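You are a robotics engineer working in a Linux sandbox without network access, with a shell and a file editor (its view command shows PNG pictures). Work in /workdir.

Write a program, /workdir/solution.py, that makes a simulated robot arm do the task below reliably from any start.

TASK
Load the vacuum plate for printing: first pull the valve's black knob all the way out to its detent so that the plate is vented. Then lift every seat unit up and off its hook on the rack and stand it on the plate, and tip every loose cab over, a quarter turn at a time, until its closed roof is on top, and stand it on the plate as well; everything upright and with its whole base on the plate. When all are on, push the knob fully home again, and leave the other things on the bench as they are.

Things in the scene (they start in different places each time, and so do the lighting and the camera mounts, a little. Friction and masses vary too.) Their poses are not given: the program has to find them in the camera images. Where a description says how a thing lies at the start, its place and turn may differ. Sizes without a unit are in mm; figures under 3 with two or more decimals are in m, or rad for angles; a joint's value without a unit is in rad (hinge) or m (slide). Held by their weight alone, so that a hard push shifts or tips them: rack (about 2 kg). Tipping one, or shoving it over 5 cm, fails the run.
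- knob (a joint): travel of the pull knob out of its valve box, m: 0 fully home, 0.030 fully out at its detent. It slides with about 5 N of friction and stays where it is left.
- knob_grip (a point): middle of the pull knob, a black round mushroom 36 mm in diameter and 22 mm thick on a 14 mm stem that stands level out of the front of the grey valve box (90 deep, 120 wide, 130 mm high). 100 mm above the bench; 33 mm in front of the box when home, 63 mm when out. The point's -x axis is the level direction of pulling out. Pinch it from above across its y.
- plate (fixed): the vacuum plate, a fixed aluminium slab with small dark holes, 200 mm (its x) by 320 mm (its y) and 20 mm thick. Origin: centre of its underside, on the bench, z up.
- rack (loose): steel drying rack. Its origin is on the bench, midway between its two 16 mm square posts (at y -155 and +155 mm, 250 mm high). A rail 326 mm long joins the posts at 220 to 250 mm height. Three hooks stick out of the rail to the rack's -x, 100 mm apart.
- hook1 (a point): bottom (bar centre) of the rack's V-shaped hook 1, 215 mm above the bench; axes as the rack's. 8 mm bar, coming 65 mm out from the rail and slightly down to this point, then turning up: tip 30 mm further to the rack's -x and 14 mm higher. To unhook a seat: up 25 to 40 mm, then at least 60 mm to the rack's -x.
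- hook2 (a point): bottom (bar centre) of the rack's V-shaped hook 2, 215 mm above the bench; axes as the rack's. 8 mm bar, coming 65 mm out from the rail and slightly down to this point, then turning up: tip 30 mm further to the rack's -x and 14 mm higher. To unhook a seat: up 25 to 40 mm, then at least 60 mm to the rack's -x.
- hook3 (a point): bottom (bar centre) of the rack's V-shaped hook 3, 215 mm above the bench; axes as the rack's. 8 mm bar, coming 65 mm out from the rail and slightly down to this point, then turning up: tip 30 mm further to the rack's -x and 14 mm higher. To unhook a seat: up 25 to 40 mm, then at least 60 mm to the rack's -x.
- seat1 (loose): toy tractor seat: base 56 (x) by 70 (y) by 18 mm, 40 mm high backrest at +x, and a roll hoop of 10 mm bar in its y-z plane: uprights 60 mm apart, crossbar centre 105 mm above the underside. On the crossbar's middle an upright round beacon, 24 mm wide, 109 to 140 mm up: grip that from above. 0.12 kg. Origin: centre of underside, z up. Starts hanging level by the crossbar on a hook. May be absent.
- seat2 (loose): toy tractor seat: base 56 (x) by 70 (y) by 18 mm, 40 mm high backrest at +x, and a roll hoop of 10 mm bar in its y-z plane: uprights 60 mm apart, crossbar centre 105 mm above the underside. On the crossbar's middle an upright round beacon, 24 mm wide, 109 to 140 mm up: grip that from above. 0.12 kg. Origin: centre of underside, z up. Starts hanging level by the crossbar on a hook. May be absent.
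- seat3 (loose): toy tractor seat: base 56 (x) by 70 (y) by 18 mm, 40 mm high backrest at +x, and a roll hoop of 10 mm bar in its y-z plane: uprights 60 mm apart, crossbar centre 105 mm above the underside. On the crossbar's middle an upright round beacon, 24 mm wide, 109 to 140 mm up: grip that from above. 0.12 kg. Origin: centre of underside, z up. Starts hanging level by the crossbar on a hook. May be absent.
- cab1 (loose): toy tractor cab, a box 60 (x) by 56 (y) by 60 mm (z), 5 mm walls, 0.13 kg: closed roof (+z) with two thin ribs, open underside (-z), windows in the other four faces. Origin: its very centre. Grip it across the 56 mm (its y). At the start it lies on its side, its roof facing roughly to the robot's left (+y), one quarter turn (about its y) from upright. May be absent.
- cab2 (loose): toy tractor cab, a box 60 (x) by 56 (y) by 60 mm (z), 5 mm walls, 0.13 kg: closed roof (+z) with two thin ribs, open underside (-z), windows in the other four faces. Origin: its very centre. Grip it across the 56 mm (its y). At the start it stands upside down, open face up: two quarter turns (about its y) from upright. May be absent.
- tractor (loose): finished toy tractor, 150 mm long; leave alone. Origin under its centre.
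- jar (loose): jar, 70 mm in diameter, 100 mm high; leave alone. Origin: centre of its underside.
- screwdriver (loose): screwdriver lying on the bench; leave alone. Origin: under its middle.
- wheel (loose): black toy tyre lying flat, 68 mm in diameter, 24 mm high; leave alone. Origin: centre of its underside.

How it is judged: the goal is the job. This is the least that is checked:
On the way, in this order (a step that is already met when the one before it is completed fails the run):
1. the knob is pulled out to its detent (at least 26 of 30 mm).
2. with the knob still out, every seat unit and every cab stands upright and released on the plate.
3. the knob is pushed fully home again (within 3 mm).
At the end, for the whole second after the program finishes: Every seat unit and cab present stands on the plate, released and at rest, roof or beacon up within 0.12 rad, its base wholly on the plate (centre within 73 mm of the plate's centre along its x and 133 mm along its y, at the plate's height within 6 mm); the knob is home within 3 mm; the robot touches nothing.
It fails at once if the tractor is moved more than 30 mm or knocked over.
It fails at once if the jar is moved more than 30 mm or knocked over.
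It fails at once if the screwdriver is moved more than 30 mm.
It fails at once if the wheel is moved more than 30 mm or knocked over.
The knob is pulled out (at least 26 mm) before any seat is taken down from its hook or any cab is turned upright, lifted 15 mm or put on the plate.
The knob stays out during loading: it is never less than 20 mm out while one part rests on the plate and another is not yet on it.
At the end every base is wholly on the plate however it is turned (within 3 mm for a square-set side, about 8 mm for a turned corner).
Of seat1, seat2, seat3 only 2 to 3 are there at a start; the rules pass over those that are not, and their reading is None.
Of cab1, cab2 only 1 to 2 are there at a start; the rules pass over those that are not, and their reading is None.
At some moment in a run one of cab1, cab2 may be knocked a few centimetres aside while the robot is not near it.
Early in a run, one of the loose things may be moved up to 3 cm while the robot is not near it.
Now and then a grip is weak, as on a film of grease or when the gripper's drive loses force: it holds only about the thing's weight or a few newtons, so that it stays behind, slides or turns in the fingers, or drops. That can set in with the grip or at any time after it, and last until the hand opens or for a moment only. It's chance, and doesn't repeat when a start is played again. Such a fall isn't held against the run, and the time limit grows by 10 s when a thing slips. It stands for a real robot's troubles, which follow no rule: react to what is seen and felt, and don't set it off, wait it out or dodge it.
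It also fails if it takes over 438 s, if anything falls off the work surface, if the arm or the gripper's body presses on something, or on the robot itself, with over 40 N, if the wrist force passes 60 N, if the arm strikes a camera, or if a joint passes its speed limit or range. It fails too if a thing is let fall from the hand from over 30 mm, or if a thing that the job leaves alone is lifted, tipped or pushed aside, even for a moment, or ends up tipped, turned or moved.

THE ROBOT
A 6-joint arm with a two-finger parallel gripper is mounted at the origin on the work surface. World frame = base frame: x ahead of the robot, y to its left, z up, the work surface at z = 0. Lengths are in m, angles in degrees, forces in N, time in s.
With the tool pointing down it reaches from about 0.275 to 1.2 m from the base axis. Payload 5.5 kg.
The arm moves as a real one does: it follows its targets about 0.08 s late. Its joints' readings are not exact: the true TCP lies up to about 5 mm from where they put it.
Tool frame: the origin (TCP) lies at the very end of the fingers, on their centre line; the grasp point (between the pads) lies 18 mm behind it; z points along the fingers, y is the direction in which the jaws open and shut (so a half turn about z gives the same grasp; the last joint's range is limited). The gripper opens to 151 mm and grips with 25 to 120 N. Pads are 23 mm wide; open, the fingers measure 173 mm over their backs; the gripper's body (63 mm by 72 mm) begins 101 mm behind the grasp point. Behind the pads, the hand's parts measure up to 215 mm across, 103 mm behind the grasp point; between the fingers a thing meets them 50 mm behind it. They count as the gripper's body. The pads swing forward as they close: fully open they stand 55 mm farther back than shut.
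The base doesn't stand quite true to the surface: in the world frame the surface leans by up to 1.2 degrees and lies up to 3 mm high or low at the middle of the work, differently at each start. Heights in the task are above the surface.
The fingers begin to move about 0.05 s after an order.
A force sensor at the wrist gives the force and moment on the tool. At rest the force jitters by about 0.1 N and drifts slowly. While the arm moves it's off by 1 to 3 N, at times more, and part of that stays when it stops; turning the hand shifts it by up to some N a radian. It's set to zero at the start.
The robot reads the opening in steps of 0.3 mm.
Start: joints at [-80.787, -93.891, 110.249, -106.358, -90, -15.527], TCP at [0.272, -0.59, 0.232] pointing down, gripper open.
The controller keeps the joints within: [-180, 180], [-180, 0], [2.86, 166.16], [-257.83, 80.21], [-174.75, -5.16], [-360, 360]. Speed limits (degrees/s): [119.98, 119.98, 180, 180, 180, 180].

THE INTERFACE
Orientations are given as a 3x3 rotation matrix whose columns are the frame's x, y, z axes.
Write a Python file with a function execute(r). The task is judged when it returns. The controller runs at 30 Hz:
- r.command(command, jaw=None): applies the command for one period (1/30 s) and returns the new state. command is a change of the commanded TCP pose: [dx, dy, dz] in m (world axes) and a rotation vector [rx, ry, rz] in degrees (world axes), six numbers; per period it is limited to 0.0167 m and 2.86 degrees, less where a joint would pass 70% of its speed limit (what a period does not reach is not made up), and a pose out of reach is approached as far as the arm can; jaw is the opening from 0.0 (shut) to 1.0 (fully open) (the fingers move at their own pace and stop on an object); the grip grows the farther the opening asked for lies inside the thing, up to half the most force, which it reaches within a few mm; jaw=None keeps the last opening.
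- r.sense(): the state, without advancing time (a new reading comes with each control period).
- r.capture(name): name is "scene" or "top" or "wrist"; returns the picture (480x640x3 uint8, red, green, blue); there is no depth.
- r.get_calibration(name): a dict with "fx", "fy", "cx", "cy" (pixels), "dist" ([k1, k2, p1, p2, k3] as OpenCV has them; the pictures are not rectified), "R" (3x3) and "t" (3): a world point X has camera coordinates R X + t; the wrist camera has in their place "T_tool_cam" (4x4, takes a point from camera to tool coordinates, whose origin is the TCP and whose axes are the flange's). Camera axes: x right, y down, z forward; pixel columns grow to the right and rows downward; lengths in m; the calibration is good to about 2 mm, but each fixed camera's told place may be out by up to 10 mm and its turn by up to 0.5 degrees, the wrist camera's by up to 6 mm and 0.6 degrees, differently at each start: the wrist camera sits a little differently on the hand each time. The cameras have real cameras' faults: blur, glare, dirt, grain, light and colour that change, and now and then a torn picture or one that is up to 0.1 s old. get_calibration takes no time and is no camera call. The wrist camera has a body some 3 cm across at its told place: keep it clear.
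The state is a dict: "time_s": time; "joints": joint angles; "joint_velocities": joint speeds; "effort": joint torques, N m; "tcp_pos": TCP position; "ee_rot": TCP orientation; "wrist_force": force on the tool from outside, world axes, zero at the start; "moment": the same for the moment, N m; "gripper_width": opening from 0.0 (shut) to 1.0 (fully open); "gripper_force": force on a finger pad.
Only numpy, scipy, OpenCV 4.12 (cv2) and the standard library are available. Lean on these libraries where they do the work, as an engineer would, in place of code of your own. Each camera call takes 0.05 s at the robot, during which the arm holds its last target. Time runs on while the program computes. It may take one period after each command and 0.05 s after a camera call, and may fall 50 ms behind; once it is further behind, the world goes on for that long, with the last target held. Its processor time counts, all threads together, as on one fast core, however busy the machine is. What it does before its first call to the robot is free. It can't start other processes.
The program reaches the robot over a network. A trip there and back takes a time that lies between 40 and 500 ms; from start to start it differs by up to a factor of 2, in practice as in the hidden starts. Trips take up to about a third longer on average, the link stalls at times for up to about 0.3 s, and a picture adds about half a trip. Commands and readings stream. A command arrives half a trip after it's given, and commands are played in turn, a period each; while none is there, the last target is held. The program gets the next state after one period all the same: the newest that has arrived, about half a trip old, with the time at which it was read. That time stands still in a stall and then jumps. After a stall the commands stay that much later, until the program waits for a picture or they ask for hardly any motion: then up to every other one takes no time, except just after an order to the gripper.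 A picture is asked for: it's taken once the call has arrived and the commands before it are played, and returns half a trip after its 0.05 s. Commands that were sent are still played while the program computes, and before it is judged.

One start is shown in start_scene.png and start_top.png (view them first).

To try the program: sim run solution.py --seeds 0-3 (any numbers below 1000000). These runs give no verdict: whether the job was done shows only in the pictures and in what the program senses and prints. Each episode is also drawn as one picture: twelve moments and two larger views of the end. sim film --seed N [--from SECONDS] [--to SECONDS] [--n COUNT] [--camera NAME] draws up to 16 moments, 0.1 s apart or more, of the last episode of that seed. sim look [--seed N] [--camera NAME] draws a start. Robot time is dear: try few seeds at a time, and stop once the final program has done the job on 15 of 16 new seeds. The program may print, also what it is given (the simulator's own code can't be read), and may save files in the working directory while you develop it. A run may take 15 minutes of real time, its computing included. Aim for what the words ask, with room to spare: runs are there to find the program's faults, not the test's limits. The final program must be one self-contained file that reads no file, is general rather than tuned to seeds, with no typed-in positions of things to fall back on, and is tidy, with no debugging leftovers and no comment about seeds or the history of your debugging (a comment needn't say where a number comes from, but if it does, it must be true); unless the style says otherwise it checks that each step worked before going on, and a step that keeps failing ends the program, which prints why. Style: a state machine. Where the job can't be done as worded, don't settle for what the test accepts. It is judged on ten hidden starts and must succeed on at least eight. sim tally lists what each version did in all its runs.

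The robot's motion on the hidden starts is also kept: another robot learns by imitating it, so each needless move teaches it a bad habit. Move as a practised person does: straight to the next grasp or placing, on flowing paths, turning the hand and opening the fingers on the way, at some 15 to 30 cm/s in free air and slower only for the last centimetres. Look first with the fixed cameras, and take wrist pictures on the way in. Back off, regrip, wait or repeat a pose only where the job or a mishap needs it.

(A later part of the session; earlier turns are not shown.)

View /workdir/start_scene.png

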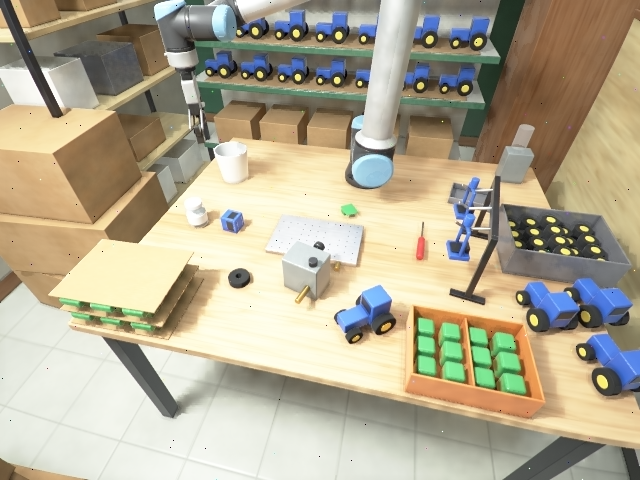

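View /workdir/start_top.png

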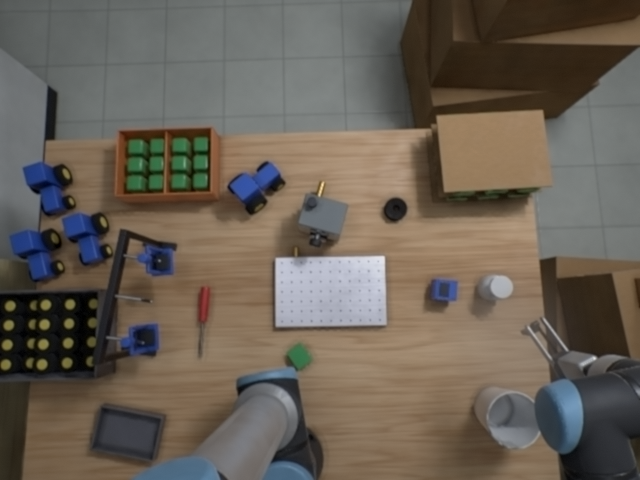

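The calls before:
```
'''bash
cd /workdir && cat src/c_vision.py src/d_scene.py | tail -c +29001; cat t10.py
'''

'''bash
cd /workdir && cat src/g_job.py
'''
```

```text
ne(view, outline, reaches, prior, self.plate if view.wrist else None)
        if trial or support < least:
            self.belief.mean, self.belief.cov = prior
        return support if trial or support >= least else 0.0

    def blue_blobs(self, view, ignore):
        """Outlines (in pixels) of the blue patches that some bodies do not explain."""
        mask = np.uint8(view.colours[BLUE] > 0.4) * view.known(ignore)
        mask = cv2.morphologyEx(mask, cv2.MORPH_CLOSE, np.ones((5, 5)))
        contours, _ = cv2.findContours(mask, cv2.RETR_EXTERNAL, cv2.CHAIN_APPROX_SIMPLE)
        return [cv2.convexHull(c)[:, 0].astype(float) for c in contours if cv2.contourArea(c) > 40]

    def survey(self, top, side):
        """Find everything in the fixed cameras' pictures."""
        def closer_look(shapes, pose, ignore):
            find = search(top, shapes, spun(pose, (-6, 0, 6)), 15 * MM, 5 * MM, ignore, 400)
            second = search(side, shapes, [find.pose], 30 * MM, 5 * MM, ignore, 900)
            return find._replace(quality=find.quality + 0.5 * second.quality)

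        rough = scan(top, [PLATE], range(-30, 31, 10), (0.3, 0.75), (-0.3, 0.3))[0]
        plate = search(top, [PLATE], spun(rough, range(-6, 7, 2)), 16 * MM, 4 * MM, count=2000)
        self.plate.rest_at(plate.pose, (20, 20, 0))
        self.fit(top, self.plate, reaches=(4, 3, 2))
        x, y = self.plate.centre[:2]

        rough = scan(top, [CLOSED_VALVE], (-20, 0, 20), (x + 0.05, 0.88), (y - 0.5, y + 0.3), [self.plate], 3)
        finds = [closer_look([CLOSED_VALVE], pose, [self.plate])
                 for each in rough for pose in spun(placed(np.eye(4), each[:3, 3]), range(-36, 37, 18))]
        finds.sort(key=lambda find: -find.quality)
        valve = max(finds[:5], key=lambda find: self.place_valve(top, find.pose, trial=True) + 0.5 * find.quality)
        self.place_valve(top, valve.pose)

        rough = scan(top, LOADED_RACK, range(0, 111, 10), (0.3, 0.8), (y + 0.08, 0.55), [self.valve], 5, 100)
        rack = max((closer_look(LOADED_RACK, pose, [self.valve]) for pose in rough), key=lambda find: find.quality)
        finds = [closer_look(LOADED_RACK, rack.pose @ shift(out * HOOK_PITCH * Y), [self.valve]) for out in (-1, 0, 1)]
        rack = max(finds, key=lambda find: find.quality + snap(
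            top, Body(self.belief, RAIL, (find.pose,)), [], 9 * MM, range(-6, 7, 2), 12)[1])
        self.rack.chain = (search(top, LOADED_RACK, spun(rack.pose, range(-4, 5, 2)), 6 * MM, 2 * MM).pose,)
        if min(plate.quality, valve.quality, rack.quality) < 0.1:
            raise Mishap("the plate, the valve or the rack does not show in the fixed cameras' pictures")
        for body in (self.plate, self.valve):  # the top picture's edges may be a pixel or two out
            self.belief.loosen(body.joint, (4, 4, 0), (0, 0, 2))
        self.parts, self.bystanders, self.jar.chain, self.wheel.chain = [], [], (), ()
        for number in range(len(HOOKS)):
            self.find_on_hook(top, number)
        self.find_cabs(top)
        self.find_jar_and_wheel(top)
        self.find_small_things(top)
        counts = Counter(part.name for part in self.parts)
        if counts["seat"] < 1 or counts["cab"] < 1:
            raise Mishap(f"only {counts['seat']} seats and {counts['cab']} cabs show")

    def place_valve(self, top, pose, trial=False):
        """Fit the valve to the top picture from a rough pose; return how well it fits."""
        pose = search(top, [CLOSED_VALVE], [pose], 12 * MM, 3 * MM, [self.plate]).pose
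        self.fittings.chain = self.valve.rest_at(pose, (20, 20, 0), (0, 0, 8)).chain
        self.set_knob(0.0)
        return self.fit(top, self.valve, reaches=(4, 3, 2), least=0.5, trial=trial)

    def find_small_things(self, top):
        """Find the screwdriver by its red handle, and any green toy part near the plate."""
        def patches(tint, height):
            mask = np.uint8(tint > np.median(tint[140:400, 100:540]) + 0.25)
            for contour in cv2.findContours(mask, cv2.RETR_EXTERNAL, cv2.CHAIN_APPROX_SIMPLE)[0]:
                pose, size = footprint(top.at_height(contour[:, 0], height))
                if norm(pose[:3, 3] - self.plate.centre) < 0.5 and pose[0, 3] < 0.7:
                    yield pose, size

        red, green, blue = cv2.split(cv2.log(top.image + 1))
        handles = [pose for pose, (length, width) in patches(red - 1.6 * green + 0.6 * blue, 12 * MM)
                   if 0.06 < length < 0.14 and 0.008 < width < 0.04]
        for pose in sorted(handles, key=lambda pose: pose[0, 3])[:1]:
            blade_to_the_robot = min(spun(pose, (0, 180)), key=lambda pose: pose[0, 0])
            self.bystanders.append(Body(self.belief, SCREWDRIVER, (blade_to_the_robot,)))
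        for pose, size in patches(green - np.maximum(red, blue), 40 * MM):
            if 0.03 < size[1] < 0.08 and pose[0, 3] > 0.26:
                self.bystanders.append(Body(self.belief, box_around(size, 5, 50), (pose,)))

    def find_jar_and_wheel(self, top):
        """Find the wheel and the jar; once they are known, follow them if they are moved."""
        known = [self.plate, self.valve, self.knob, self.rack, *self.bystanders, *self.parts]
        right_side = (0.28, 0.86), (-0.68, self.plate.centre[1])
        for body in (self.wheel, self.jar):
            pose = body.pose if body.chain else scan(top, [body.shape], [0], *right_side, known)[0]
            find = search(top, [body.shape], [pose], 45 * MM, 3 * MM, known)
            if not body.chain or (find.quality > 0.2 and find.seen > 0.7):
                body.chain = (find.pose,)
            known.append(body)

    def find_cabs(self, top):
        """Small unexplained blue patches on the bench are cabs; larger ones are tractors."""
        finds = []
        for blob in self.blue_blobs(top, self.parts + self.bystanders + [self.plate]):
            pose, size = footprint(top.at_height(blob, 50 * MM))
            if norm(pose[:3, 3]) < 0.27 or size[1] < 0.04:
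                continue
            if size[0] > 0.11:
                self.bystanders.append(Body(self.belief, box_around(size, 15, 110), (pose,)))
            elif pose[1, 3] < self.plate.pose[1, 3]:
                finds.append(self.guess_cab(top, pose[:3, 3]))
        for find in sorted(finds, key=lambda find: -find.quality):
            if find.quality > 0.1 and find.seen > 0.8 and sum(part.shape is CAB for part in self.parts) < 2:
                self.parts.append(Part(self.belief, CAB).rest_at(find.pose))

    @staticmethod
    def guess_cab(top, centre):
        """A cab that lies on its side shows a window, which is less blue than its frame."""
        roof_to_the_left = turn(Z * np.pi / 2) @ turn(Y * np.pi / 2)
        poses = spun(resting(CAB, roof_to_the_left, centre, 0), range(-42, 43, 6))
        find = search(top, [CAB], poses, 9 * MM, 3 * MM, count=400)
        spots = [np.array(list(product([-30], (-10, 0, 10), zs))) * MM for zs in ((0, 6, 12), (-19, -15))]

        def window(pose):
            middle, frame = (sample(top.image, top.project(apply(pose, s))[None])[0].mean(0) + 1 for s in spots)
            return middle / frame

        pose = min((pose for pose in spun(find.pose, (-90, 0, 90)) if pose[1, 2] > 0.5), key=lambda p: window(p)[2])
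        _, green, blue = window(pose)
        return find._replace(pose=pose if blue < 0.87 * green else pose @ turn(Y * np.pi / 2))

    def others(self, part):
        """What may be mistaken for a part, or hide it."""
        return [body for body in (self.valve, self.knob, *self.bystanders, *self.parts) if body is not part]

    def in_front(self, view, part):
        eye = view.pose[:3, 3]
        return [body for body in self.others(part) if norm(body.centre - eye) < norm(part.centre - eye) + 50 * MM]

    def close_in(self, view, part, rough):
        """The best find near a rough pose of a part that may be on the bench, on the plate or leaning."""
        shape, others, finds = part.shape, self.others(part), []
        centre = apply(rough, shape.centre)
        for floor in (0, PLATE_TOP):
            height = apply(resting(shape, rough, centre, floor), shape.centre)[2]
            spot = view.at_height(view.project(centre[None]), height)[0]
            poses = spun(resting(shape, rough, spot, floor), range(-10, 11, 5), spot)
            pose = self.lay(part, search(view, [shape], poses, 10 * MM, 2 * MM, others, 400).pose)
            finds.append(search(view, [shape], [pose], 6 * MM, 2 * MM, others, 900))
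        return max(finds, key=lambda find: find.score)

    def follow_cab(self, view, cab):
        """Look for a cab around its last place, in case it was knocked aside; tell if it shows."""
        find = search(view, [CAB], spun(cab.pose, range(-45, 45, 15)), 96 * MM, 8 * MM, self.others(cab), 200)
        find = self.close_in(view, cab, find.pose)
        if find.quality < 0.1 or find.seen < 0.5:
            return False
        cab.rest_at(find.pose)
        return True

    def cameras_seeing(self, part, readings, opening):
        """The names of the cameras that have a part in sight, the clearest first."""
        points, shares = part.centre + around(30 * MM, 10 * MM), {}
        for name in ("top", "scene", "wrist"):
            view = self.view(name, np.zeros((480, 640, 3), np.uint8), readings, opening)
            shares[name] = sample(view.known(self.in_front(view, part)), view.project(points)[None]).mean()
        return sorted((name for name in shares if shares[name] > 0.65), key=lambda name: -min(shares[name], 0.85))

    def align(self, view):
        """Correct a fixed camera's view so that the loaded seats appear where the wrist camera saw them."""
        seats = [part for part in self.parts if part.loaded and part.shape is SEAT]
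        if seats and not view.wrist:
            cabs = [part for part in self.parts if part.shape is CAB]
            find = search(view, [together(seats)], [np.eye(4)], 45 * MM, 3 * MM, cabs, 1200)
            if find.seen > 0.6 and find.quality > 0:
                view.chain, view.last_evidence = (inv(find.pose),) + view.chain, (None, None)
        return view

    def still_loaded(self, view, part):
        """Whether a part that was put on the plate is still well on it, as far as it shows."""
        reach = 27 * MM if part.shape is CAB else 9 * MM
        find = search(view, [part.shape], [part.pose], reach, 3 * MM, self.in_front(view, part))
        if find.seen < 0.5:
            return True
        if part.shape is SEAT:
            return find.quality > (0.2 if view.wrist else -0.1)
        if find.quality > 0.3 and norm((find.pose - part.pose)[:3, 3]) < 8 * MM:
            return True
        return self.follow_cab(view, part) and self.stands_on_plate(part, 8 * MM)

    def follow_rack(self, view):
        """Look for the hanging seats around their last places, in case the rack was moved.

        The first close look also settles whether the fixed cameras had the rack one hook out.
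        """
        hung = [part for part in self.parts if part.hook is not None]
        loose = [part for part in self.parts if part.hook is None]
        if not hung:
            return
        middle = np.mean([seat.centre for seat in hung], axis=0)
        poses = spun(np.eye(4), (0, -4, 4, -8, 8) if len(hung) > 1 else (0,), middle)
        find = search(view, [together(hung)], poses, 42 * MM, 3 * MM, loose, 350 * len(hung))
        if find.seen < 0.3 or find.quality < (0.2 if view.wrist else 0.0):
            return
        for seat in hung:
            seat.hang_at(find.pose @ seat.pose)
        self.rack.chain = (find.pose @ self.rack.pose,)
        if view.wrist and not any(part.confirmed for part in self.parts):
            racks = {out: Body(self.belief, RACK, (self.rack.pose @ shift(-out * HOOK_PITCH * Y),))
                     for out in (0, -1, 1) if all(0 <= seat.hook + out < len(HOOKS) for seat in hung)}
            snaps = {out: snap(view, rack, hung, 9 * MM, range(-4, 5, 2), 32) for out, rack in racks.items()}
            out = max(snaps, key=lambda out: snaps[out][1] - 0.05 * abs(out))
            self.rack.chain = (snaps[out][0],)
            for seat in hung:
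                seat.hook += out

    def find_on_hook(self, view, number):
        """The seat on a hook, if the picture shows one; it joins the parts if it is new."""
        pose = self.rack.pose @ shift((*HOOKS[number][:2], HANGING_HEIGHT))
        seat = next((part for part in self.parts if part.hook == number), None)
        if not view.is_free(view.project(apply(pose, SEAT.centre[None])))[0]:
            return None
        ignore = [part for part in self.parts if part.hook is None]
        find = search(view, [SEAT], spun(pose, range(-24, 25, 6)), 15 * MM, 2.5 * MM, ignore)
        if find.seen < 0.6 or find.quality < (0.25 if view.wrist else -0.1):
            return None
        if seat is None:
            if sum(part.shape is SEAT for part in self.parts) == len(HOOKS):
                return None
            seat = Part(self.belief, SEAT, number)
            self.parts.append(seat)
        return seat.hang_at(find.pose)

    def set_knob(self, travel):
        play = self.belief.reset(self.knob.joint, (1.5, 0.7, 0.3))
        self.knob.chain = self.valve.chain + (shift(KNOB_HOME - X * travel), play)

    @property
    def knob_travel(self):
        return KNOB_HOME[0] - (inv(self.valve.pose) @ self.knob.pose)[0, 3]

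    def measure_knob(self, view):
        """Read the knob's travel from where a wrist picture is dark inside its outline; tell if it shows."""
        travels, contrasts = np.arange(0, KNOB_TRAVEL + MM, MM), []
        for travel in travels:
            self.knob.chain = self.valve.chain + (shift(KNOB_HOME - X * travel),)
            pixels = view.project(apply(self.knob.pose, outline_of(view, self.knob, [self.valve]).points))
            if len(pixels) < 8:
                contrasts.append(0.0)
                continue
            outwards = pixels - view.project(self.knob.centre)
            outwards *= 3 / norm(outwards, axis=1, keepdims=True)
            outside, inside = sample(view.image, np.array([pixels + outwards, pixels - outwards])).sum(2) + 1
            contrasts.append(np.clip(np.log(outside / inside), -0.5, 0.5).mean())
        self.set_knob(travels[np.argmax(contrasts)])
        self.fit(view, self.knob, reaches=(4, 3, 2))
        return max(contrasts) > 0.1

    def floor_under(self, points, margin=0.0):
        local = apply(inv(self.plate.pose), points)
        return PLATE_TOP * (np.abs(local[..., :2]) < PLATE_HALF - margin).all(-1)

    def stands_on_plate(self, part, margin=3 * MM):
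        base = apply(part.pose, part.shape.pieces[0].corners)
        return part.hook is None and part.upright and self.floor_under(base, margin).all()

    def outwards(self, point):
        """The level direction across the plate's edge that is nearest to a point."""
        local = apply(inv(self.plate.pose), point)
        across = np.argmax(np.abs(local[:2]) - PLATE_HALF)
        return self.plate.pose[:3, across] * np.sign(local[across])

    def lay(self, part, pose):
        """How a part rests near a pose: flat on the bench or the plate, or leaning on the plate's edge."""
        shape = part.shape
        flat = resting(shape, pose, apply(pose, shape.centre), 0)
        if not self.floor_under(apply(flat, shape.edges.points), 4 * MM).any():
            return flat
        if self.floor_under(apply(flat, part.balance)):
            return raised(flat, PLATE_TOP)
        hinge, poses = np.cross(Z, self.outwards(apply(flat, part.balance))), []
        for angle in range(0, 36, 3):
            tilted = turned(flat, hinge * angle * DEG, apply(flat, shape.centre))
            points = apply(tilted, shape.edges.points)
            poses.append(raised(tilted, (self.floor_under(points) - points[:, 2]).max()))
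        return min(poses, key=lambda pose: apply(pose, part.balance)[2])

    def settle(self, view, part, pose, least=0.42):
        """Fit a part to a wrist picture, from a rough pose in which it rests; return the support."""
        pose = self.lay(part, pose)
        if np.abs(pose[2, :3]).max() > np.cos(2 * DEG):
            part.rest_at(pose, (6, 6, 0.5))
        else:
            part.rest_at(pose, (6, 6, 3), (5, 5, 5))
        return self.fit(view, part, least=least)

    def identify_cab(self, view, cab, trust, least=0.47):
        """Work out which way round a cab lies, and exactly where, from a wrist picture; tell if it fits.

        The way in which it is expected to lie gets a head start, the trust.
        """
        expected, others = cab.pose, self.others(cab)
        poses = [self.lay(cab, expected @ symmetry) for symmetry in CAB_SYMMETRIES]
        finds = [search(view, [CAB], [pose], 4 * MM, 2 * MM, others, 900) for pose in poses]
        top_score = max(find.score for find in finds)
        prior, results = (self.belief.mean, self.belief.cov), []

        def try_out(pose, bonus):
            support = self.settle(view, cab, pose, 0)
            if abs(cab.pose[2, 2]) > 0.7 and is_hollow(view, cab.pose) != (cab.pose[2, 2] < 0):
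                pose = cab.pose @ turn(Y * np.pi)
                self.belief.mean, self.belief.cov = prior
                support = self.settle(view, cab, pose, 0)
            results.append((support + bonus, cab.pose, bonus))
            self.belief.mean, self.belief.cov = prior

        for number, find in enumerate(finds):
            if number == 0 or find.score > top_score - 0.12 * abs(top_score):
                try_out(find.pose, 0.3 * find.quality + trust * (number == 0))
        _, pose, bonus = max(results, key=lambda result: result[0])
        for inwards in (10 * MM, 16 * MM):  # close to the plate, it may lean on the edge
            leaning = self.lay(cab, shift(-inwards * self.outwards(pose[:3, 3])) @ pose)
            if np.abs(leaning[2, :3]).max() < np.cos(6 * DEG):
                try_out(leaning, bonus - 0.08)
        return self.settle(view, cab, max(results, key=lambda result: result[0])[1], least) > 0

    def search_for(self, view, part):
        """Look all over a picture for a part that has fallen; tell if it was found."""
        others, finds = self.others(part), []
        blobs = [view.at_height(blob, 30 * MM) for blob in self.blue_blobs(view, others)]
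        spots = [(blob.min(0) + blob.max(0)) / 2 for blob in blobs if 25 * MM < np.ptp(blob, axis=0).max() < 0.2]
        for spot in sorted(spots, key=lambda spot: norm((spot - part.centre)[:2]))[:2]:
            for lie in SEAT_LIES if part.shape is SEAT else CAB_LIES[:2]:
                poses = spun(resting(part.shape, lie, spot, self.floor_under(spot)), range(0, 360, 15), spot)
                find = search(view, [part.shape], poses, 42 * MM, 6 * MM, others, 300)
                finds.append(self.close_in(view, part, find.pose))
        finds = [find for find in finds if find.quality > 0.2 and find.seen > 0.4]
        if finds:
            part.hook = None
            part.rest_at(max(finds, key=lambda find: find.score).pose)
        return bool(finds)

    # What each wrist picture is for

    def see_knob(self, view, first):
        """Fit the knob, and the first time the valve's box too; tell if they show."""
        if first:
            found = search(view, [VALVE], spun(self.valve.pose, range(-15, 16, 3)), 32 * MM, 4 * MM).pose
            found, _ = snap(view, Body(self.belief, VALVE, (found,)), [self.plate], 12 * MM, range(-8, 9), 32)
            if not self.fit(view, self.valve, found, (5, 3, 2), 0.35):
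                return False
        return self.measure_knob(view)

    def see_ahead(self, view, part):
        """Fit the part for which the hand is heading; tell if it shows."""
        if part.hook is not None:
            self.follow_rack(view)
            seats = [self.find_on_hook(view, number) for number in range(len(HOOKS))]
            return part in seats and self.fit(view, part, least=0.35)
        if part.shape is CAB:
            return any(find(view, part) and self.identify_cab(view, part, 0.03)
                       for find in (self.follow_cab, self.search_for))
        return self.settle(view, part, self.close_in(view, part, part.pose).pose) or (
            self.search_for(view, part) and self.settle(view, part, part.pose))

    def see_fallen(self, view, part):
        """Find and fit a part anywhere in a picture from above; tell if it shows."""
        hook, pose = part.hook, part.pose
        if self.search_for(view, part) and (
                self.identify_cab(view, part, 0) if part.shape is CAB else self.settle(view, part, part.pose, 0.55)):
            return True
        part.hook, part.chain = hook, (pose,)
        return False

    def see_in_hand(self, view, part, readings, in_hand):
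        """Fit a carried part, which may have slid or turned between the pads; tell if it shows."""
        tool = self.tool_chain(readings)
        hand = self.belief.pose(tool)

        def fit_from(pose, trial=False):
            pivot = shift(-Z * 14 * MM)
            slip = self.belief.reset(part.joint, (2, 0.3, 4), (0.5, 4, 4 if part.shape is SEAT else 0.5))
            part.chain = tool + (pivot, slip, inv(hand @ pivot) @ pose)
            return self.fit(view, part, reaches=(10, 6, 4, 2), least=0.53, trial=trial)

        def best_near(pose, degrees, radius, step):
            poses = [turned(pose, hand[:3, 1] * angle * DEG, apply(pose, part.shape.centre)) for angle in degrees]
            return search(view, [part.shape], poses, radius, step, self.others(part), plane=hand[:3, (0, 2)].T)

        pose = gripped = hand @ in_hand
        support = fit_from(gripped, trial=True)
        if support < 0.65:
            rough = [best_near(gripped, range(quarter - 45, quarter + 45, 15), 42 * MM, 6 * MM).pose
                     for quarter in range(0, 360 if part.shape is CAB else 90, 90)]
            finds = [best_near(each, range(-10, 11, 5), 10 * MM, 2 * MM) for each in rough]
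            slipped = max(finds, key=lambda find: find.score).pose
            pose = slipped if fit_from(slipped, trial=True) > support + 0.1 else gripped
        fits = fit_from(pose) > 0
        part.chain = (part.pose if fits else gripped,)
        return fits

    def see_released(self, view, part):
        """Fit a part that has just been let go; tell if it rests about as it was set down."""
        if part.hook is not None:
            return self.find_on_hook(view, part.hook) and self.fit(view, part, least=0.35)
        if part.shape is SEAT:
            return self.settle(view, part, search(view, [SEAT], [part.pose], 10 * MM, 2 * MM, self.others(part)).pose)
        return self.identify_cab(view, part, 0.2, 0.42) or (
            self.follow_cab(view, part) and self.identify_cab(view, part, 0.1, 0.55))
import os;os.environ['OPENBLAS_NUM_THREADS']='1'
from viz import *
import glob
from multiprocessing import Pool
def starts():
    for k in range(36,66):
        d=pickle.load(open(f'd/s{k}.pkl','rb'));yield k,{n:d[n][0] for n in('top','scene','wrist')},{n:d[n][1][0] for n in('top','scene')},np.radians(d['s']['joints'])
    for f in sorted(glob.glob('d/run_*_00.shot')):
        a,b=[pickle.load(open(f.replace('_00','_0%d'%i),'rb')) for i in(0,1)];yield f[6:10],thaw(a['before'])[0].calibration,dict(top=a['img'],scene=b['img']),a['q']
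def one(a):
    k,cal,im,q=a;sc=S.Scene(R(cal));V={n:sc.view(n,im[n],q,.151) for n in im};o=[];sn=S.snap
    def spy(v,b,*a):
        r=sn(v,b,*a);o.append((b.pose,r[1]));return r
    S.snap=spy
    try: sc.survey(V['top'],V['scene'])
    except S.Mishap as e: k='%s FAIL %s'%(k,e)
    S.snap=sn;im=overlay(V['top'],sc)[120:380,60:560].copy();cv2.putText(im,str(k)[:7]+' '+' '.join(p.name[0]+('' if p.hook is not None else '%d'%round(p.pose[2,2])) for p in sc.parts),(200,20),0,.6,(0,0,0),2)
    return '%s '%k+' '.join('%s%.2f'%('*' if np.linalg.norm((p-sc.rack.pose)[:3,3])<.04 else ' ',s) for p,s in o)+str([p.hook for p in sc.parts]),im
if __name__=='__main__':
    r=Pool(4).map(one,list(starts()));print('\n'.join(x[0] for x in r));cv2.imwrite('d/y.png',montage([x[1] for x in r[:15]],3));cv2.imwrite("d/z.png",montage([x[1] for x in r[15:30]],3))
```

```text


# ---------------------------------------------------------------- the job

class Job:
    """The state machine. Each state is a method that returns the next state, or raises Mishap.

    survey -> find_knob -> work_knob (pull) -> choose
    choose -> aim -> pick -> grip -> carry -> set_down -> check -> choose, or pick for another quarter turn
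    choose -> find_knob -> inspect -> work_knob (push) -> withdraw
    A mishap on the way leads to rescue while the part is still in the hand, else to recover.
    """

    MISHAPS_ALLOWED = 4  # for each state and part
    PICKS_ALLOWED = 12   # for each part

    def __init__(self, r):
        self.scene = Scene(r)
        self.arm, self.planner = Arm(r, self.scene), Planner(self.scene)
        self.knob_goal, self.valve_seen = KNOB_TRAVEL, False
        self.knob_held_at = None  # the joint readings at which the knob was let go on an end stop
        self.part = self.transfer = self.in_hand = None
        self.troubled = False  # the part in the hand has slipped or bumped into something
        self.mishaps, self.picks = Counter(), Counter()
        self.way_out = []  # waypoints that take the fingers clear of what they stand around

    def run(self):
        after_mishap = {self.work_knob: self.find_knob, self.aim: self.recover, self.pick: self.aim,
                        self.grip: self.check, self.carry: self.rescue, self.choose_again: self.rescue,
                        self.rescue: self.set_down, self.set_down: self.recover, self.check: self.recover}
        state = self.survey
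        while state:
            try:
                state = state()
            except Mishap as mishap:
                print(f"{self.arm.state['time_s']:.1f} s, {state.__name__}: {mishap}")
                self.mishaps[state, self.part] += 1
                if self.mishaps[state, self.part] > self.MISHAPS_ALLOWED:
                    print(f"Stopping: {state.__name__} keeps failing.")
                    return
                state = after_mishap.get(state, state)
        print(f"Done after {self.arm.state['time_s']:.1f} s: {len(self.scene.parts)} parts stand on the plate.")

    # Steps that several states share

    def move(self, waypoints, opening=None, skip=None, load=None, wary=0.0):
        """Clear out of where the fingers are, then take a free path to some waypoints."""
        arm = self.arm
        steps = self.planner.route(arm.readings, self.way_out, waypoints, opening or arm.opening, skip, load)
        self.way_out = []
        arm.follow(steps, opening, wary)

    def move_straight(self, waypoints):
        steps = self.planner.trajectory(self.arm.readings, waypoints)
        if steps is None:
            raise Mishap("the pose is out of reach")
        self.way_out = []
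        self.arm.follow(steps)

    def let_go(self, width):
        self.arm.release(width + JAW_ROOM)
        self.way_out = [(backed(self.arm.pose, 60 * MM), NEAR)]

    def calibrate(self, view):
        calibrate_on_fingers(view, self.scene.tool_chain(self.arm.measured), self.arm.width)

    def knob_grasp(self):
        if self.knob_held_at is not None:
            return self.scene.frames(self.knob_held_at)[5]
        knob = self.scene.knob.pose
        return hand_pose(knob[:3, 3] - Z * 14 * MM, heading(knob[:3, 0]))

    def vantage(self):
        """The lowest of some poses over the knob from which the cameras can see every loaded cab."""
        scene = self.scene
        poses = [self.knob_grasp() @ shift((-back, 0, -up)) for back, up in ((0.01, 0.1), (0.07, 0.15), (0.13, 0.2))]
        cabs = [part for part in scene.parts if part.loaded and part.shape is CAB]
        for pose, readings, usable in zip(poses, *scene.readings_for(np.array(poses))):
            if usable and all(scene.cameras_seeing(cab, readings, KNOB_WIDTH + JAW_ROOM) for cab in cabs):
                return pose
        return poses[0]

    def watch(self, parts):
        """Tell if some loaded parts still stand on the plate. A seat is not worth a picture of its own."""
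        scene, arm, views = self.scene, self.arm, {}
        for part in sorted(parts, key=lambda part: part.shape is SEAT):
            names = list(views) if part.shape is SEAT else scene.cameras_seeing(part, arm.readings, arm.opening)
            for name in () if part.cleared else names:
                views[name] = views.get(name) or scene.align(arm.look(name))
                part.loaded = scene.still_loaded(views[name], part)
                if part.loaded:
                    break
        return all(part.loaded for part in parts)

    def next_part(self, waiting):
        waiting = [part for part in waiting if part.shape is SEAT] or waiting
        plate = self.scene.plate.centre
        return min(waiting, key=lambda part: norm((part.centre - plate)[:2]))

    # The states

    def survey(self):
        """Find everything with the fixed cameras."""
        top, side, wrist = (self.arm.look(name) for name in ("top", "scene", "wrist"))
        self.calibrate(wrist)
        self.scene.survey(top, side)
        self.planner.bare_bench = top
        return self.find_knob

    def find_knob(self):
        """Come in above the knob and, unless the hand knows where it left it, fit it to a wrist picture."""
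        self.move([(self.vantage(), FAST)], KNOB_WIDTH + JAW_ROOM)
        if self.knob_held_at is None:
            view = self.arm.look("wrist")
            if not self.valve_seen:
                self.calibrate(view)
            if not self.scene.see_knob(view, not self.valve_seen):
                raise Mishap("the valve and its knob do not show in the wrist picture")
            self.valve_seen = True
        return self.work_knob if self.knob_goal else self.inspect

    def work_knob(self):
        """Pinch the knob and slide it until its end stop is felt."""
        scene, arm = self.scene, self.arm
        grasp, stroke = self.knob_grasp(), abs(self.knob_goal - np.clip(scene.knob_travel, 0, KNOB_TRAVEL))
        self.knob_held_at = None
        self.move([(backed(grasp, 45 * MM), NEAR), (grasp, CLOSE)])
        try:
            arm.grip(KNOB_WIDTH, 1.8 * MM, fixed=True)
            direction = scene.valve.pose[:3, 0] * (-1 if self.knob_goal else 1)
            slid = arm.feel(direction, max(stroke - 1.5 * MM, 0), stroke + 7 * MM, 12, 2.1 * MM, yielding=True)
        finally:
            self.let_go(KNOB_WIDTH)
        if slid is None or slid < stroke - 3 * MM:
            raise Mishap("the knob's end stop was not felt")
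        scene.set_knob(self.knob_goal)
        if slid < stroke + 2 * MM:  # else the pads have crept along it
            self.knob_held_at = arm.readings
        return self.choose if self.knob_goal else self.withdraw

    def choose(self):
        """Seats first, then cabs; on turning to either, look whether anything has been moved."""
        scene = self.scene
        waiting = [part for part in scene.parts if not part.loaded]
        if not waiting:
            self.knob_goal = 0.0
            return self.find_knob
        if self.part is None:
            scene.follow_rack(self.arm.look("top"))
        elif self.part.shape is SEAT and all(part.shape is CAB for part in waiting):
            top = self.arm.look("top")
            for cab in waiting:
                scene.follow_cab(top, cab)
            scene.find_cabs(top)
            scene.find_jar_and_wheel(top)
        self.part = self.next_part([part for part in scene.parts if not part.loaded])
        return self.aim

    def aim(self):
        """Come in along the planned grasp and fit the part to a wrist picture on the way."""
        scene, part = self.scene, self.part
        grasp = self.planner.choose(part, self.arm.pose).grasp
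        distance = 0.08 if part.hook is not None else 0.11
        self.move([(backed(grasp.pose, distance), FAST)], grasp.width + JAW_ROOM)
        if not scene.see_ahead(self.arm.look("wrist"), part):
            raise Mishap(f"the {part.name} is not where it was expected")
        part.confirmed = True
        part.loaded = part.cleared = scene.stands_on_plate(part)
        return self.choose if part.loaded else self.pick

    def pick(self):
        """Settle on a grasp and a place, and go in."""
        arm, part = self.arm, self.part
        self.picks[part] += 1
        if self.picks[part] > self.PICKS_ALLOWED:
            raise Mishap(f"the {part.name} has been handled too often without reaching the plate")
        if part.pose[2, 2] > -0.5:  # it goes onto the plate next
            self.watch([other for other in self.scene.parts if other.loaded and other.shape is CAB])
        self.transfer = self.planner.choose(part, arm.pose)
        grasp = self.transfer.grasp
        opening, offset = grasp.width + JAW_ROOM, inv(arm.pose) @ grasp.pose
        if self.way_out and offset[1, 1] > np.cos(6 * DEG) and norm(offset[:3, 3] * (1, 8, 1)) < 60 * MM:
            self.way_out = []  # the open fingers swivel about the part
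            self.move([(grasp.pose, CLOSE)], opening, skip=part)
        else:
            self.move([(backed(grasp.pose, 60 * MM), FAST if self.way_out else NEAR), (grasp.pose, CLOSE)], opening)
        return self.grip

    def grip(self):
        """Close the fingers on the part."""
        arm, part, grasp = self.arm, self.part, self.transfer.grasp
        try:
            arm.grip(grasp.width, grasp.squeeze)
        except Mishap:
            self.let_go(grasp.width)
            raise
        self.in_hand, self.troubled = inv(grasp.pose) @ part.pose, False
        self.way_out = self.transfer.way_out
        return self.carry

    def carry(self):
        """Lift the part, off its hook if it hangs, and turn it on the way to just above its place."""
        arm, part = self.arm, self.part
        over = raised(self.transfer.goal @ inv(self.in_hand), HOVER + 20 * MM * self.troubled)
        wary = 0.0 if self.troubled else np.inf if part.hook is None else 12 * MM
        try:
            self.move([(over, FAST)], skip=part, load=part.balls_in(self.in_hand), wary=wary)
        except NoPath:
            if self.troubled:
                raise
            return self.choose_again
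        finally:
            part.chain = (self.scene.frames(arm.measured)[5] @ self.in_hand,)
        part.hook = None
        return self.set_down

    def choose_again(self):
        """There is no path to the chosen place: keep the grip and choose another."""
        self.planner.barred.setdefault(self.part, []).append(self.transfer.goal[:3, 3])
        self.transfer = self.planner.choose(self.part, self.arm.pose, [self.transfer.grasp])
        return self.carry

    def rescue(self):
        """A part sits badly in the fingers: put it back if it has hardly left, else go on higher up."""
        arm, grasp = self.arm, self.transfer.grasp
        if arm.grip_lost:
            return self.recover
        self.troubled = True
        away = (arm.pose - grasp.pose)[:3, 3] * (1, 1, 0)
        if norm(away) > (35 * MM if self.part.hook is None else UNHOOK_OUT):
            self.way_out = [(raised(arm.pose, 20 * MM), NEAR)]
            return self.carry
        if self.part.hook is not None and norm(away) > 3 * MM:
            self.move_straight([(shift(-away) @ arm.pose, CLOSE)])
        self.transfer = self.transfer._replace(goal=grasp.pose @ self.in_hand)
        return self.set_down

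    def set_down(self):
        """See how the part sits in the fingers, lower it until it touches, and let go."""
        scene, arm, part, goal = self.scene, self.arm, self.part, self.transfer.goal
        view = arm.look("wrist")
        if arm.grip_lost:
            raise Mishap(f"the {part.name} slipped out of the fingers")
        expected = arm.pose @ self.in_hand
        seen = scene.see_in_hand(view, part, arm.measured, self.in_hand)
        gap, seen_gap = (part.shape.lowest(pose) - part.shape.lowest(goal) for pose in (expected, part.pose))
        astray = (part.centre - apply(expected, part.shape.centre)) * (1, 1, 0)
        if norm(astray) > 7 * MM and seen_gap > 10 * MM and part.hook is None:
            self.move_straight([(shift(-astray) @ arm.pose, CLOSE)])
            part.chain = (shift(-astray) @ part.pose,)
        sag = max(gap - seen_gap - (4.5 if part.shape is SEAT else 2) * MM, 0)  # beyond what the fit errs by
        free = gap - sag - min(sag, 4 * MM) - (5 if self.troubled else 1.5) * MM if seen else 0
        limit = seen_gap - 3 * MM if arm.grip_weak else max(gap, seen_gap) + 6 * MM  # slack pads feel nothing
        arm.feel(-Z, max(free, 0), limit, 2.5, 1 * MM)
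        self.let_go(self.transfer.grasp.width)
        if part.hook is None:
            part.chain = (scene.lay(part, part.pose),)
        else:
            part.hang_at(goal)
        return self.check

    def check(self):
        """See how the part has come to rest."""
        scene, part = self.scene, self.part
        if not scene.see_released(self.arm.look("wrist"), part):
            raise Mishap(f"the {part.name} does not rest as it was set down")
        part.loaded = scene.stands_on_plate(part)
        return self.choose if part.loaded else self.pick

    def recover(self):
        """Find a part that is not where it should be: from above first, then by the fixed cameras."""
        scene, arm, part = self.scene, self.arm, self.part
        if arm.holding:
            self.let_go(self.transfer.grasp.width)
        yaw = hand_coordinates(arm.pose)[3]
        if self.mishaps[self.recover, part]:  # the fingers may have hidden it
            yaw -= np.copysign(130 * DEG, yaw)
        self.move([(hand_pose((*part.centre[:2], 0.33), yaw), FAST)], skip=part)
        view = arm.look("wrist")
        for other in scene.parts:
            other.loaded = other.loaded and scene.still_loaded(view, other)
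        if part.hook is not None and scene.find_on_hook(view, part.hook):
            return self.aim
        if scene.see_fallen(view, part):
            part.loaded = scene.stands_on_plate(part)
            return self.choose if part.loaded else self.aim
        for name in ("top", "scene"):
            view = arm.look(name)
            if (part.hook is not None and scene.find_on_hook(view, part.hook)) or scene.search_for(view, part):
                return self.aim
        if part.confirmed:
            raise Mishap(f"the {part.name} is nowhere to be seen")
        scene.parts.remove(part)  # the fixed cameras were mistaken
        return self.choose

    def inspect(self):
        """Before the valve is closed, make sure that everything still stands on the plate."""
        if self.watch(self.scene.parts):
            return self.work_knob
        self.knob_goal = KNOB_TRAVEL
        return self.choose

    def withdraw(self):
        """Lift the hand clear and take a last look."""
        self.move_straight([(raised(self.arm.pose, 0.1), NEAR)])
        if self.watch([part for part in self.scene.parts if part.shape is CAB]):
            self.arm.hold(6)
            return None
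        self.knob_goal = KNOB_TRAVEL
        return self.find_knob


def execute(r):
    Job(r).run()
```

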